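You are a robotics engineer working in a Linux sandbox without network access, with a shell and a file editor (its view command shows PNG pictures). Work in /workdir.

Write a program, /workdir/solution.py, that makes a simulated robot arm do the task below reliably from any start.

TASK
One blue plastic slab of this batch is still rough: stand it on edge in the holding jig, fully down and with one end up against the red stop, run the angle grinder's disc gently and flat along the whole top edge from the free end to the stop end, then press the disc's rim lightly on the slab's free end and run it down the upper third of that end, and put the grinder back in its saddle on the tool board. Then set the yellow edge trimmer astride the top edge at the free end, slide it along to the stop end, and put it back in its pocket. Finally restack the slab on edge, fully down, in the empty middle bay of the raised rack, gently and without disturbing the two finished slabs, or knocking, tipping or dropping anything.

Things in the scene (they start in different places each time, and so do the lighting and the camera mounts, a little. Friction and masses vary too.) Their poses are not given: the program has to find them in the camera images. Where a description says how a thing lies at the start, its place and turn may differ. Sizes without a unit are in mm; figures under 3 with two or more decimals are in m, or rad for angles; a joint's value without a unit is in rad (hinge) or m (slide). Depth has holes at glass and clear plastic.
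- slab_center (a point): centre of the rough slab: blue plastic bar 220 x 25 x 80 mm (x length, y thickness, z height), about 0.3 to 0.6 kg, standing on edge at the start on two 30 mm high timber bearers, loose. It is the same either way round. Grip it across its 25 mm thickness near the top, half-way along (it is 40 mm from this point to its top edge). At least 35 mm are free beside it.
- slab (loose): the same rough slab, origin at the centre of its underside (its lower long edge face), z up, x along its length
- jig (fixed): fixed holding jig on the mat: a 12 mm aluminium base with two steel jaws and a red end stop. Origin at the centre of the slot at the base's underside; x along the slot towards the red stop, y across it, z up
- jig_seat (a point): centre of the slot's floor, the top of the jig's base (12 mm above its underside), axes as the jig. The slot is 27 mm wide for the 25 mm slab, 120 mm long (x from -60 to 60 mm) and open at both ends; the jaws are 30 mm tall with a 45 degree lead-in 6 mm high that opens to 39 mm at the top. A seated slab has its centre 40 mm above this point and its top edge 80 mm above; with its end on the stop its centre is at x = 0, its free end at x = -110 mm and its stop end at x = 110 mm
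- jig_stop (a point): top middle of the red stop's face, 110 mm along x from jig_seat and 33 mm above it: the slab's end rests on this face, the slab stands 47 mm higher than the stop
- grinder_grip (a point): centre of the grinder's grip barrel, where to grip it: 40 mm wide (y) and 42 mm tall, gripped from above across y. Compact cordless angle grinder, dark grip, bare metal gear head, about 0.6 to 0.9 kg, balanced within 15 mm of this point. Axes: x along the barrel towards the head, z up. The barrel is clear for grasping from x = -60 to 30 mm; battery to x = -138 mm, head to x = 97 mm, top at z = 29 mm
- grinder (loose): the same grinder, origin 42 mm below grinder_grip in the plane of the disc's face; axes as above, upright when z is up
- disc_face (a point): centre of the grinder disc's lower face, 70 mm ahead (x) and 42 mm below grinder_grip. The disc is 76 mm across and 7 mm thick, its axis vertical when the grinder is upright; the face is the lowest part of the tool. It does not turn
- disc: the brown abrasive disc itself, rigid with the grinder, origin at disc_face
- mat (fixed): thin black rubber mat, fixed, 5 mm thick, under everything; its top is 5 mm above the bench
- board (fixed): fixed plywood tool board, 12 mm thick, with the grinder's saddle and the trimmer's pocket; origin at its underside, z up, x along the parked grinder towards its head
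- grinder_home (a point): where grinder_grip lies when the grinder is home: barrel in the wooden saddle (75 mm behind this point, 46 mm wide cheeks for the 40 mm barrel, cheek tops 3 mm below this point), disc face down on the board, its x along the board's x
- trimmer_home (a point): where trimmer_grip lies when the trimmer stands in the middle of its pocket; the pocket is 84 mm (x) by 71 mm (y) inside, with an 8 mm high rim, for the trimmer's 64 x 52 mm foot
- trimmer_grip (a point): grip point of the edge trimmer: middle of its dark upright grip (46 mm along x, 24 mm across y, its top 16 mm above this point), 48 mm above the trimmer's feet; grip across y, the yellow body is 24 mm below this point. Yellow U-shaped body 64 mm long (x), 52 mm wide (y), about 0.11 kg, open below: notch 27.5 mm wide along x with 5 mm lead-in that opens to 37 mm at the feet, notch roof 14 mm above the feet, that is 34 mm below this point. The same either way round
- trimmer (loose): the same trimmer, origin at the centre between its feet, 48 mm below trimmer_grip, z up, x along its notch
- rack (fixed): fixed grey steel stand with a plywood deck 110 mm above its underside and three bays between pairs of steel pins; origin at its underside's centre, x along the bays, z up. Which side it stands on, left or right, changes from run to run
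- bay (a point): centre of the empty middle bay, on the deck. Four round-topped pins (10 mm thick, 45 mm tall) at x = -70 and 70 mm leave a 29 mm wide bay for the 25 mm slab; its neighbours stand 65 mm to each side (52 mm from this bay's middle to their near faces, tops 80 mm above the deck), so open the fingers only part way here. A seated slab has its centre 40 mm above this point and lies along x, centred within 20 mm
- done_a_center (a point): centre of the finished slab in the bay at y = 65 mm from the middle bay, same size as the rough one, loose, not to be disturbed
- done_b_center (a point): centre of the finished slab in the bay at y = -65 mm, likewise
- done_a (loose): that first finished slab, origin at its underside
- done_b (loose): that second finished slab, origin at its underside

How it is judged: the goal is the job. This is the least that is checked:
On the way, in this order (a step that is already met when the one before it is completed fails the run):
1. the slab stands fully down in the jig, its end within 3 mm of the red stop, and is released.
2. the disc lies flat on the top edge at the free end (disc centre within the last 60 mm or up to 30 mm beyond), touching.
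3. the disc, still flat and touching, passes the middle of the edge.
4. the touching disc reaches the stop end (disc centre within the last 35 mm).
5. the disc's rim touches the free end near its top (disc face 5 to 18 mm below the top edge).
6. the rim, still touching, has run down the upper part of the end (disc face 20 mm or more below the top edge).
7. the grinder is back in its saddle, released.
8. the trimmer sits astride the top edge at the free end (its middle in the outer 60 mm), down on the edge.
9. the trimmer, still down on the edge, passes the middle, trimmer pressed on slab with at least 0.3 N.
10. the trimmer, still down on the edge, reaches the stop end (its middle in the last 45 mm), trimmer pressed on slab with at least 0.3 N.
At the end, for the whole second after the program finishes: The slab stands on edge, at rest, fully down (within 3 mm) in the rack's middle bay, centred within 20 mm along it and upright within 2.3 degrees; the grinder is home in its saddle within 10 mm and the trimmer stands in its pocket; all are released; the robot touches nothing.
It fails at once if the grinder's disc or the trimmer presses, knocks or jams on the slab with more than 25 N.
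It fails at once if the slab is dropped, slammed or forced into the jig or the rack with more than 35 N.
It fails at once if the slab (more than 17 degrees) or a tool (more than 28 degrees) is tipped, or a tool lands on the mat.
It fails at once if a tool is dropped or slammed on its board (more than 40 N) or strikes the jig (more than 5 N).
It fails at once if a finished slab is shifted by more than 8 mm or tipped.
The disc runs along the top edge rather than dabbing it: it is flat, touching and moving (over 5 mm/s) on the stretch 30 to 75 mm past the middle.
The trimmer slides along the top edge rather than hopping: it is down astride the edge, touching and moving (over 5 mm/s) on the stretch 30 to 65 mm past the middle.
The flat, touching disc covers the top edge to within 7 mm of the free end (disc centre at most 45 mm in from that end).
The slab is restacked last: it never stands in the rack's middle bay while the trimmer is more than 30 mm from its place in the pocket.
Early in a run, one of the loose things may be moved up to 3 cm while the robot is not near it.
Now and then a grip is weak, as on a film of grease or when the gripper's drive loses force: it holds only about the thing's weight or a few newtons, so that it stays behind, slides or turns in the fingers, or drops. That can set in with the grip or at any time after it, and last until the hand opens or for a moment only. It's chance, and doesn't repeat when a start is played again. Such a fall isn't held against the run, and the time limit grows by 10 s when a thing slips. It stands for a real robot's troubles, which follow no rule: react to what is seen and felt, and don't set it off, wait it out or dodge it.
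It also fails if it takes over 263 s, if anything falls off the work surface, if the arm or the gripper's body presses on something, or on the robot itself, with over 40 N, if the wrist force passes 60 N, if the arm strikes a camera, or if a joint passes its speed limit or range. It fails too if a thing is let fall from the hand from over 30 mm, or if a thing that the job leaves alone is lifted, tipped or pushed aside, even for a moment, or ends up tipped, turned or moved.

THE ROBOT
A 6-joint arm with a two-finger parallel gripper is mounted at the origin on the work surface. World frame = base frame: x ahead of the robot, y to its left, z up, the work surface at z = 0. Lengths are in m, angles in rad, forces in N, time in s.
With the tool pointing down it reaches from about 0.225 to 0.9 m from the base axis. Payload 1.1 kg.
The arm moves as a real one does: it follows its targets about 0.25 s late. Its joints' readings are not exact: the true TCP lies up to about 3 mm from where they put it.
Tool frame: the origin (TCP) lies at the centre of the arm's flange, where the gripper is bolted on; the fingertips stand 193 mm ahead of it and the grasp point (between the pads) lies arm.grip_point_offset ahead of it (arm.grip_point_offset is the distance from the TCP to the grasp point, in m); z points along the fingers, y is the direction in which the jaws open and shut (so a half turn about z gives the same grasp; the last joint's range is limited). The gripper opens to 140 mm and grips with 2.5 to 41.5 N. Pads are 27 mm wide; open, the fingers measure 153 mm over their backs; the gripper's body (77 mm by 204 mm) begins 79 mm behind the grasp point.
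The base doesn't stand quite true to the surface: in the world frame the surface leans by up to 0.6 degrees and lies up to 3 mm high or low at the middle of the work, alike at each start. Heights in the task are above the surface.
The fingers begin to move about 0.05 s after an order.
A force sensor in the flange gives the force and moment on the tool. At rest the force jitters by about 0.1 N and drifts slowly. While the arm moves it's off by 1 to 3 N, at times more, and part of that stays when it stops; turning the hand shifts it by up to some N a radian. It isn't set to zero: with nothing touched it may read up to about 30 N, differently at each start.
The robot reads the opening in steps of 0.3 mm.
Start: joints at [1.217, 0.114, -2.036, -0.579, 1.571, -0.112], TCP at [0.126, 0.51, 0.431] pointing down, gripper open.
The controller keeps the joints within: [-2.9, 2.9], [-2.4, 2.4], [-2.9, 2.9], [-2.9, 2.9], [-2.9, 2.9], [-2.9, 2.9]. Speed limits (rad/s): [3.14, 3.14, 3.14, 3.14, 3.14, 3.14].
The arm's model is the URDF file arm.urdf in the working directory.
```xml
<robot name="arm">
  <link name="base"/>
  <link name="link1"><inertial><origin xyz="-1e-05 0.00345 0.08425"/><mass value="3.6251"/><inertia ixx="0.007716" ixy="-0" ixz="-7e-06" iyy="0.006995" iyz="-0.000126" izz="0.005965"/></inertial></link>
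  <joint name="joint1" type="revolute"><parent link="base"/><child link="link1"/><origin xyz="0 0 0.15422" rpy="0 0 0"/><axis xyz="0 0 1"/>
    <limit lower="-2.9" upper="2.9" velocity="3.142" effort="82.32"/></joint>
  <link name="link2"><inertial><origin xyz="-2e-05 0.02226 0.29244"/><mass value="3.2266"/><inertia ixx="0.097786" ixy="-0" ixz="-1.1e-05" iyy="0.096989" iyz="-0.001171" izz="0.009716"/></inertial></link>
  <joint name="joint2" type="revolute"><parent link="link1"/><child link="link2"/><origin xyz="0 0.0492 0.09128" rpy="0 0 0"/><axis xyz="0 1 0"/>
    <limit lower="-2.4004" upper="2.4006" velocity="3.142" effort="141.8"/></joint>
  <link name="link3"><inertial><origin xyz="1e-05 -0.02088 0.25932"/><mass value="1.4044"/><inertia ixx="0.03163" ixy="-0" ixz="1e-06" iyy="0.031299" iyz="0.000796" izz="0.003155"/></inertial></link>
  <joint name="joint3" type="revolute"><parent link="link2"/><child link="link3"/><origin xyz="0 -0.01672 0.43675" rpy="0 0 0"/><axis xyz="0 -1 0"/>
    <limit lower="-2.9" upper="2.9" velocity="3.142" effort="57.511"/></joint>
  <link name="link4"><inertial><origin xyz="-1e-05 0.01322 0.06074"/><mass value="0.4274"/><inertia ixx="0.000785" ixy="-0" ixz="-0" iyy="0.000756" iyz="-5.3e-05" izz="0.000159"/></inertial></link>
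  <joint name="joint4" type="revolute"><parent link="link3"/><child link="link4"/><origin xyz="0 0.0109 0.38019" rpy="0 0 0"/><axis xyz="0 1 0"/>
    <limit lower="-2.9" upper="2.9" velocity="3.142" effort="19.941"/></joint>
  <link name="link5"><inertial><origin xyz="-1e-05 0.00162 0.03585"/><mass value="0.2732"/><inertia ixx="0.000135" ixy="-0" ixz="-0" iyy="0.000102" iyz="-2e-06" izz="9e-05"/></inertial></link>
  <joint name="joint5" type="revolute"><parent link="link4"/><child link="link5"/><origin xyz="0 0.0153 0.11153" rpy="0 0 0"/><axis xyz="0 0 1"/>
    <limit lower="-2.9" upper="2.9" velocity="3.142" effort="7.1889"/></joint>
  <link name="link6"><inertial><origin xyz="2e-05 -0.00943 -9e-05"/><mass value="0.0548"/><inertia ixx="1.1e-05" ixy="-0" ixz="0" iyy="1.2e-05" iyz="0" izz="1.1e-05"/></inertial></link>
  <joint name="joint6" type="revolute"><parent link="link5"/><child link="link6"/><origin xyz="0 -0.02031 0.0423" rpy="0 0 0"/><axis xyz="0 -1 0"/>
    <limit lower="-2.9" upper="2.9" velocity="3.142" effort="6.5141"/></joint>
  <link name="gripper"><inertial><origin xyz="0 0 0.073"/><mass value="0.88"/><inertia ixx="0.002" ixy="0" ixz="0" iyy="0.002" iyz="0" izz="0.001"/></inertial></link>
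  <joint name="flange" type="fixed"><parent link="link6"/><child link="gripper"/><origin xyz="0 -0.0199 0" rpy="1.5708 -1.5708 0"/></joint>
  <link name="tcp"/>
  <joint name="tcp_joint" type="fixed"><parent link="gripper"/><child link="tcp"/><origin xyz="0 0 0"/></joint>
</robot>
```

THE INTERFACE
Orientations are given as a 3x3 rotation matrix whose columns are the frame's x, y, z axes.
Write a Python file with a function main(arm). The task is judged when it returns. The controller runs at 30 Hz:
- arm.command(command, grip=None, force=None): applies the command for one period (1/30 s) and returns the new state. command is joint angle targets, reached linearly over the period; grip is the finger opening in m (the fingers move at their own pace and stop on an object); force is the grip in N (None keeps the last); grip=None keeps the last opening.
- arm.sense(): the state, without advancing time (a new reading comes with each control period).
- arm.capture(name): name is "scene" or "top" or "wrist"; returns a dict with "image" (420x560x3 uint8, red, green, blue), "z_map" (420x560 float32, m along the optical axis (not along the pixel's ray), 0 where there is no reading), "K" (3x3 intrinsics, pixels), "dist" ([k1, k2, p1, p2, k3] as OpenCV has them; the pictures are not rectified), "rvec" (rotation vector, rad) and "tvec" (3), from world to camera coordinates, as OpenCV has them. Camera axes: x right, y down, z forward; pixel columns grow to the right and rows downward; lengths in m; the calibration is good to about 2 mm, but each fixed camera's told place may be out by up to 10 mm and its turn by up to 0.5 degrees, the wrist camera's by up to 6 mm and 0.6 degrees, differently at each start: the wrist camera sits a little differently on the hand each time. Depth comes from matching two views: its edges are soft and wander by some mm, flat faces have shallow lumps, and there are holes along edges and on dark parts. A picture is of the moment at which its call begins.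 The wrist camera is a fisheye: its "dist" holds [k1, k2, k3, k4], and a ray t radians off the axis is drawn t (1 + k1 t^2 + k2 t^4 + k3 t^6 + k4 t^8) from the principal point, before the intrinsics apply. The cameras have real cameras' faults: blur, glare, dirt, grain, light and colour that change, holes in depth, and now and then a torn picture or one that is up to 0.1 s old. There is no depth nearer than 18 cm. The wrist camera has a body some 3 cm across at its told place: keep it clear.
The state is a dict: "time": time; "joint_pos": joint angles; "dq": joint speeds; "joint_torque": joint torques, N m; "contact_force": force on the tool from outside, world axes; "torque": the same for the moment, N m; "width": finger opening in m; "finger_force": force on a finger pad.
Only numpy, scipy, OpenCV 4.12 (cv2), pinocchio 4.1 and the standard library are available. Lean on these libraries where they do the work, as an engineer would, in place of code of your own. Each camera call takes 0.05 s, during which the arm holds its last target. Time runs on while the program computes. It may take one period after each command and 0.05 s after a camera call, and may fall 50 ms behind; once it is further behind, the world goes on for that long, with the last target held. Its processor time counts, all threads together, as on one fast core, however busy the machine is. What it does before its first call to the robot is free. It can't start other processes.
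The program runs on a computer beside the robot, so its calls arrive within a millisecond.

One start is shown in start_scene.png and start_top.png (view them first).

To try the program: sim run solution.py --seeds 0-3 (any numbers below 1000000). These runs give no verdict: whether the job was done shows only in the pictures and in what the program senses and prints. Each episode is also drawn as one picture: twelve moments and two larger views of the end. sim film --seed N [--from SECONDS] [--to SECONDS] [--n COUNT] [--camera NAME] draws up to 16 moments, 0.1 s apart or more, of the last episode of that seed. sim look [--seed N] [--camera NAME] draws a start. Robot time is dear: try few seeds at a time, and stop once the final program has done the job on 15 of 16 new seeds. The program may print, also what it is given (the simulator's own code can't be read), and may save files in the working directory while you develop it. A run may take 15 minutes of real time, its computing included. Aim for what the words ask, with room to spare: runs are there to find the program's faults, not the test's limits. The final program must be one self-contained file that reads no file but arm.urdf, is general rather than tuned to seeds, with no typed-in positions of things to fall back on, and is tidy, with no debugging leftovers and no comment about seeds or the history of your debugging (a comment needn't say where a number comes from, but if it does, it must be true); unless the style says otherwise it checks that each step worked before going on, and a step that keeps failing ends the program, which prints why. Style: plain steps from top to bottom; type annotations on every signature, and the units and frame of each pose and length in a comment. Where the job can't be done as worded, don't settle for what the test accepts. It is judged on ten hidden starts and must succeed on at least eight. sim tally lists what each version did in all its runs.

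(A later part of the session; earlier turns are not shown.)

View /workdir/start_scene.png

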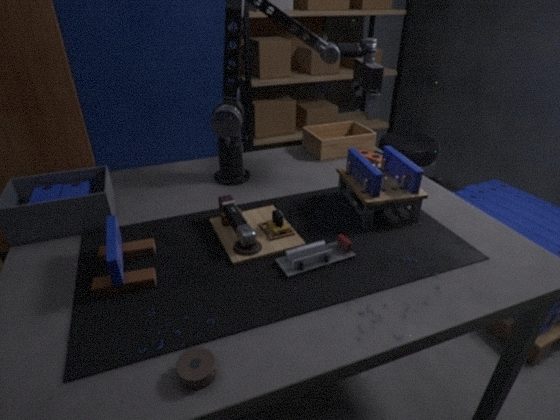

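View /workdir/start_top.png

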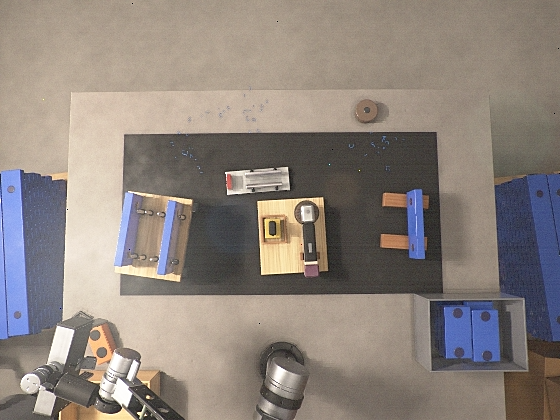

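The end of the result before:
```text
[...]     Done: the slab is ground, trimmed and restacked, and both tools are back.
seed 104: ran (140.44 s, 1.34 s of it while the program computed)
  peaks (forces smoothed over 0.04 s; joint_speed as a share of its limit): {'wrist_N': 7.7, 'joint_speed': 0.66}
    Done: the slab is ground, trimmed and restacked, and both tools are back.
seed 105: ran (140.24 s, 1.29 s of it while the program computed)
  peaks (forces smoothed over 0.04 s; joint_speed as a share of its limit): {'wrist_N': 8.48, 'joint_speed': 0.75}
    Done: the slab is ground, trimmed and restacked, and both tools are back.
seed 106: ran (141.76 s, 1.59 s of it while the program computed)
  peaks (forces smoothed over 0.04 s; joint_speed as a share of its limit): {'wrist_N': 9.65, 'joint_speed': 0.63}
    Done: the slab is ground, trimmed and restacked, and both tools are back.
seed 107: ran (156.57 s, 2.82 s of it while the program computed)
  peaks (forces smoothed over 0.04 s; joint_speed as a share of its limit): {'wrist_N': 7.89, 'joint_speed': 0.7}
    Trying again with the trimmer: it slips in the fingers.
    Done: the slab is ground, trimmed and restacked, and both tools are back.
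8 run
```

```bash
cd /workdir; sim run solution.py --seeds 108-115 2>&1 | grep -v -E "printed|drawn"; ls pics | grep -E "_1(0|1)[0-9]\.png"; sim film --seed 102 --from 27 --to 60 --n 12 --camera scene
```

```text
seed 108: ran (161.94 s, 1.27 s of it while the program computed)
  peaks (forces smoothed over 0.04 s; joint_speed as a share of its limit): {'wrist_N': 8.58, 'joint_speed': 0.82}
    Trying again with the trimmer: the grip is too weak to lift it.
    Trying again with the trimmer: the grip is too weak to lift it.
    Done: the slab is ground, trimmed and restacked, and both tools are back.
seed 109: ran (141.4 s, 2.85 s of it while the program computed)
  peaks (forces smoothed over 0.04 s; joint_speed as a share of its limit): {'wrist_N': 7.99, 'joint_speed': 0.71}
    Done: the slab is ground, trimmed and restacked, and both tools are back.
seed 110: ran (148.07 s, 1.4 s of it while the program computed)
  peaks (forces smoothed over 0.04 s; joint_speed as a share of its limit): {'wrist_N': 9.51, 'joint_speed': 0.65}
    Trying again with the grinder: it slipped out of the fingers.
    Done: the slab is ground, trimmed and restacked, and both tools are back.
seed 111: ran (150.28 s, 1.25 s of it while the program computed)
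  peaks (forces smoothed over 0.04 s; joint_speed as a share of its limit): {'wrist_N': 8.54, 'joint_speed': 0.76}
    Trying again with the grinder: the grip is too weak to lift it.
    Done: the slab is ground, trimmed and restacked, and both tools are back.
seed 112: ran (149.77 s, 2.85 s of it while the program computed)
  peaks (forces smoothed over 0.04 s; joint_speed as a share of its limit): {'wrist_N': 7.56, 'joint_speed': 0.7}
    Trying again with the slab: the grip is too weak to lift it.
    Done: the slab is ground, trimmed and restacked, and both tools are back.
seed 113: ran (170.06 s, 1.31 s of it while the program computed)
  peaks (forces smoothed over 0.04 s; joint_speed as a share of its limit): {'wrist_N': 10.19, 'joint_speed': 0.71}
    Trying again with the grinder: it slips in the fingers.
    Done: the slab is ground, trimmed and restacked, and both tools are back.
seed 114: ran (141.19 s, 1.51 s of it while the program computed)
  peaks (forces smoothed over 0.04 s; joint_speed as a share of its limit): {'wrist_N': 9.95, 'joint_speed': 0.61}
    Done: the slab is ground, trimmed and restacked, and both tools are back.
seed 115: ran (141.14 s, 1.27 s of it while the program computed)
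  peaks (forces smoothed over 0.04 s; joint_speed as a share of its limit): {'wrist_N': 8.29, 'joint_speed': 0.64}
    Done: the slab is ground, trimmed and restacked, and both tools are back.
8 run
film_44_100.png
film_44_101.png
film_44_102.png
film_44_103.png
film_44_104.png
film_44_105.png
film_44_106.png
film_44_107.png
film_52_108.png
film_52_109.png
film_52_110.png
film_52_111.png
film_52_112.png
film_52_113.png
film_52_114.png
film_52_115.png
picture: /workdir/pics/part_8_102.png
```

```bash
cd /workdir; python -c "
import cv2,glob,numpy as np
f=sorted(glob.glob('pics/film_*_1[01][0-9].png'),key=lambda s:s[-7:]); ims=[]
for x in f:
    i=cv2.imread(x)[675:,600:][90:370,80:520].copy(); cv2.putText(i,x[-7:-4],(5,20),0,.7,(0,255,255),2); ims.append(i)
cv2.imwrite('dev/m.png',np.vstack([np.hstack(ims[k:k+4]) for k in range(0,16,4)]))"; sim film --seed 110 --from 46 --to 55 --n 12 --camera scene; sim film --seed 113 --from 56 --to 78 --n 12 --camera scene; sim tally | tail -8
```

View /workdir/dev/m.png

View /workdir/pics/part_8_102.png

View /workdir/pics/part_9_110.png

View /workdir/pics/part_10_113.png

```text
picture: /workdir/pics/part_9_110.png
picture: /workdir/pics/part_10_113.png
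version 10, dev/ti_10.py: 1 runs, on seeds 10; peak wrist force 21 N, highest fall 0 mm, largest shift of a thing to be left alone 0 mm
version 11, dev/ti_8.py: 1 runs, on seeds 8; peak wrist force 6 N, highest fall 65 mm, largest shift of a thing to be left alone 0 mm
version 12, dev/ti_10.py: 1 runs, on seeds 10; peak wrist force 8 N, highest fall 78 mm, largest shift of a thing to be left alone 0 mm
version 13, dev/ti_8.py: 1 runs, on seeds 8; peak wrist force 10 N, highest fall 0 mm, largest shift of a thing to be left alone 0 mm
version 14, dev/ti_10.py: 1 runs, on seeds 10; peak wrist force 8 N, highest fall 6 mm, largest shift of a thing to be left alone 0 mm
version 15, dev/ti_11.py: 1 runs, on seeds 11; peak wrist force 9 N, highest fall 12 mm, largest shift of a thing to be left alone 0 mm
version 16, dev/t.py: 8 runs, on seeds 11-18; peak wrist force 10 N, highest fall 0 mm, largest shift of a thing to be left alone 0 mm
version 17, solution.py as it stands: 16 runs, on seeds 100-115; peak wrist force 10 N, highest fall 1 mm, largest shift of a thing to be left alone 0 mm
```

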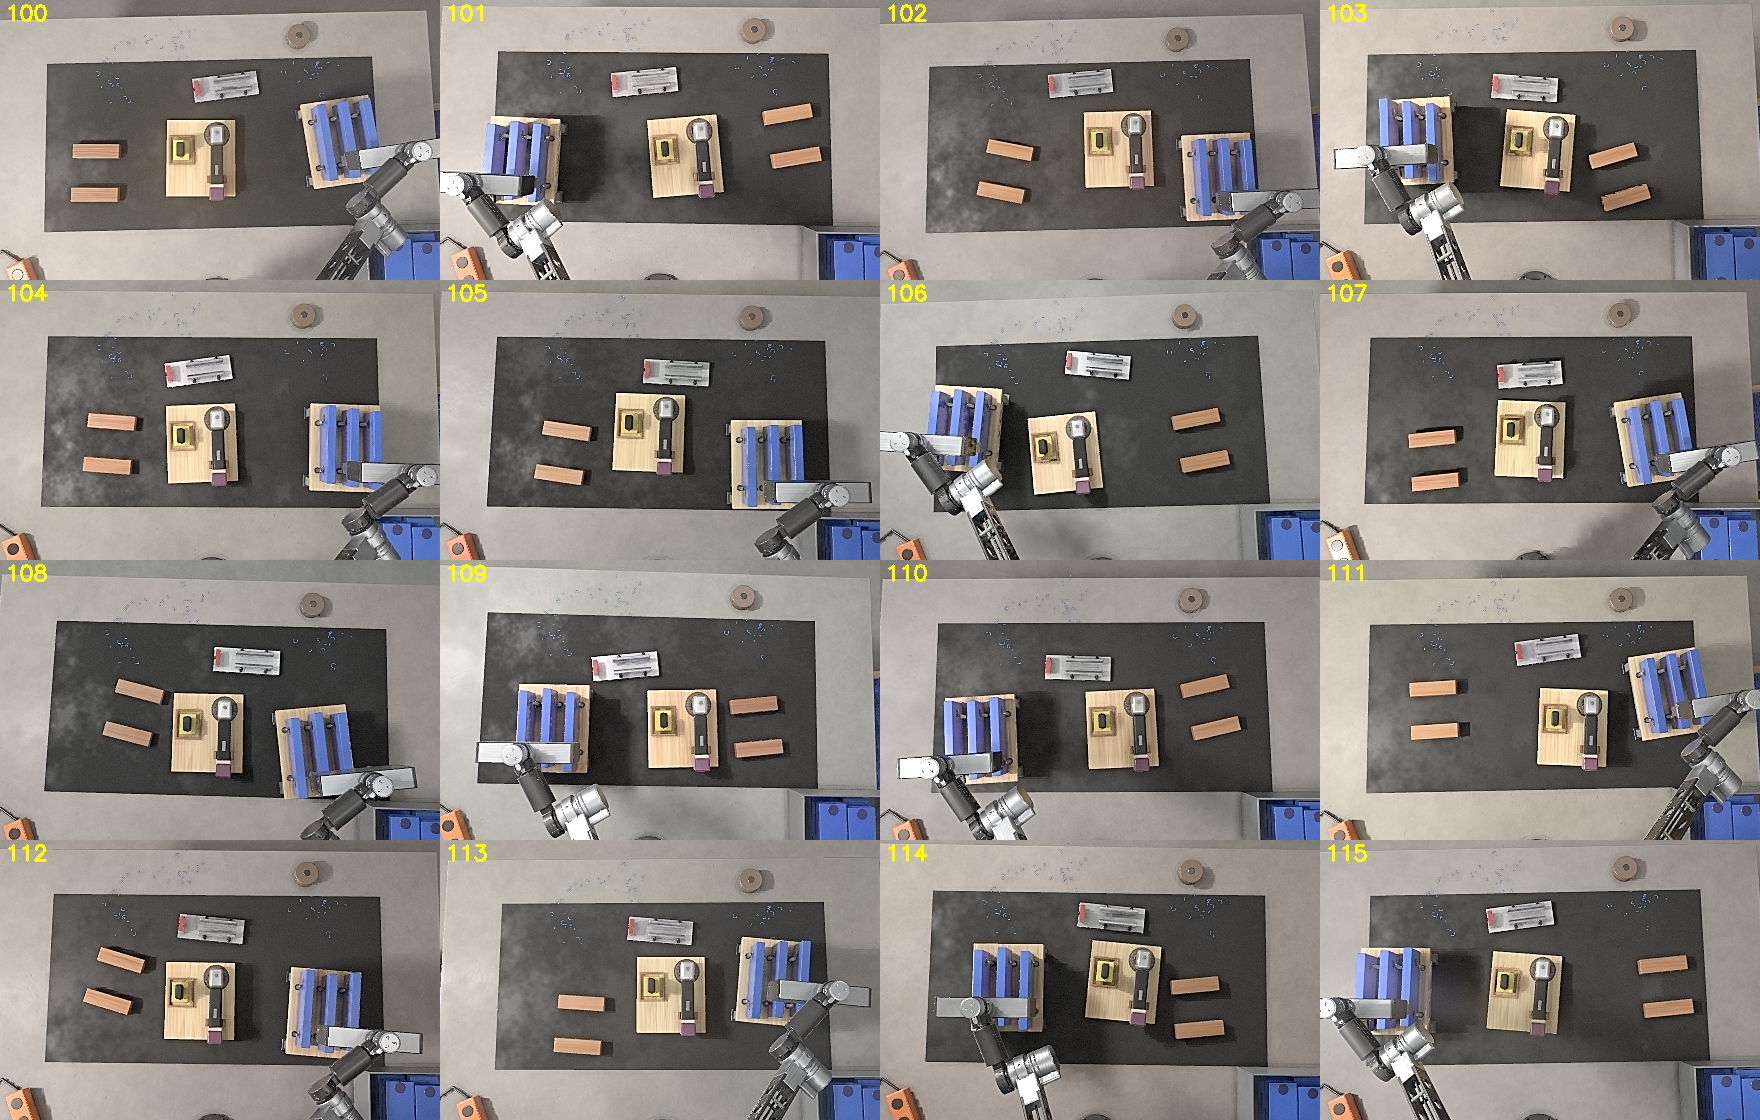

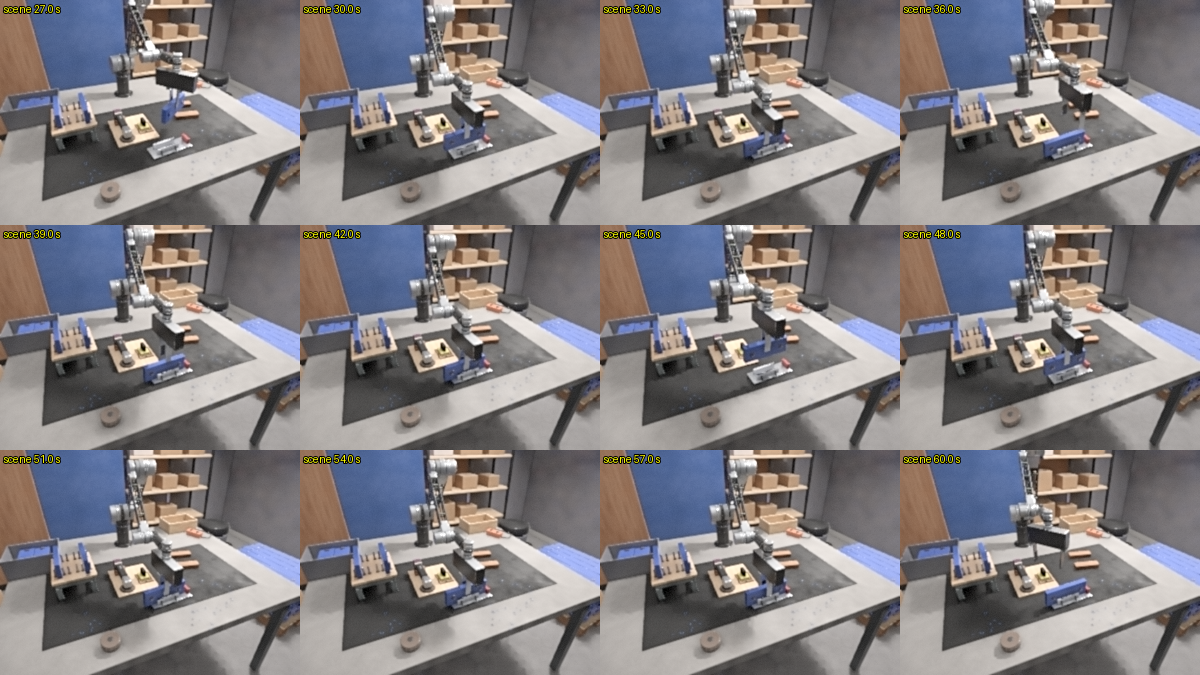

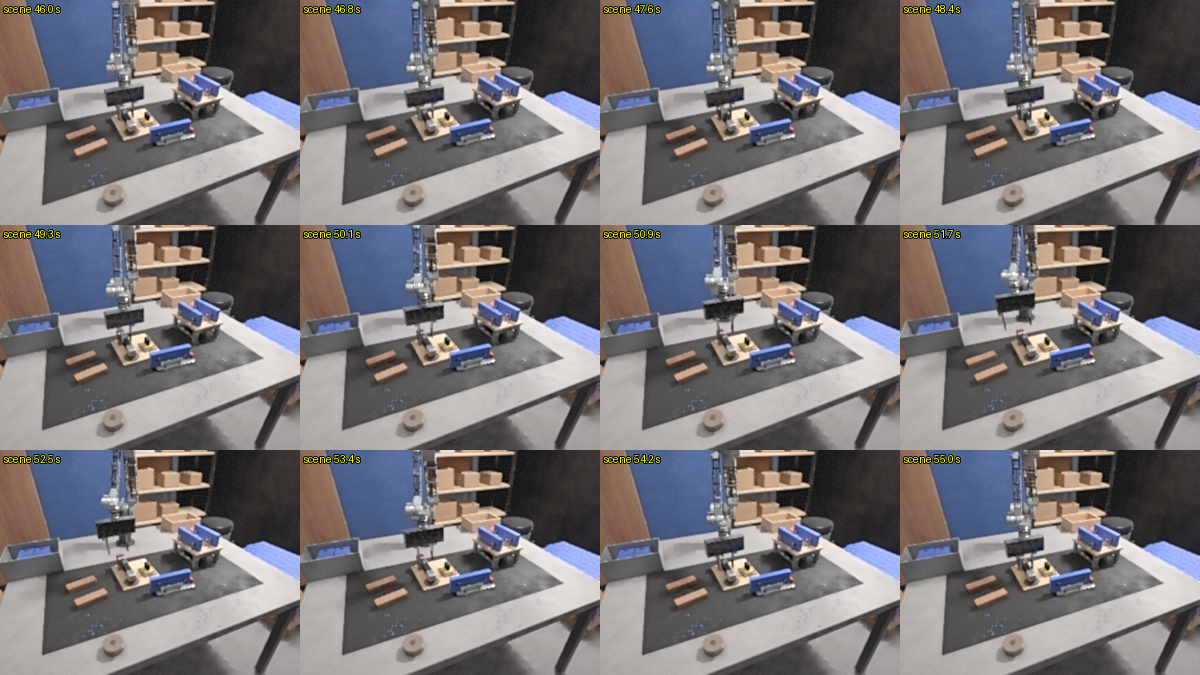

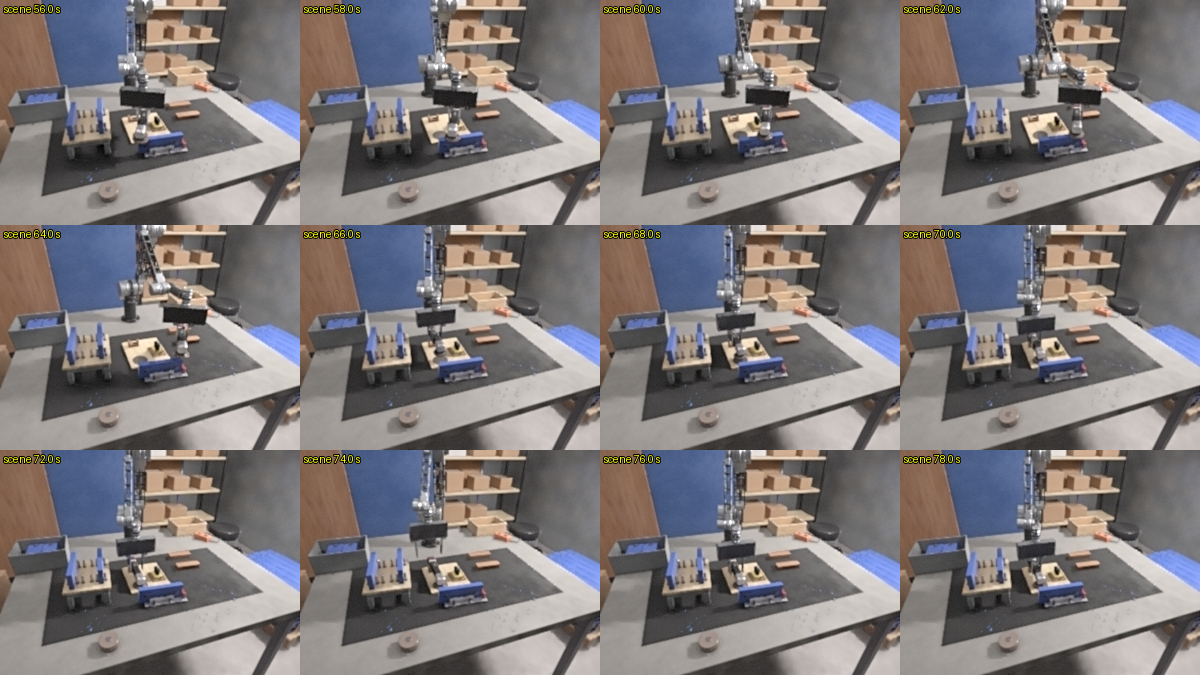

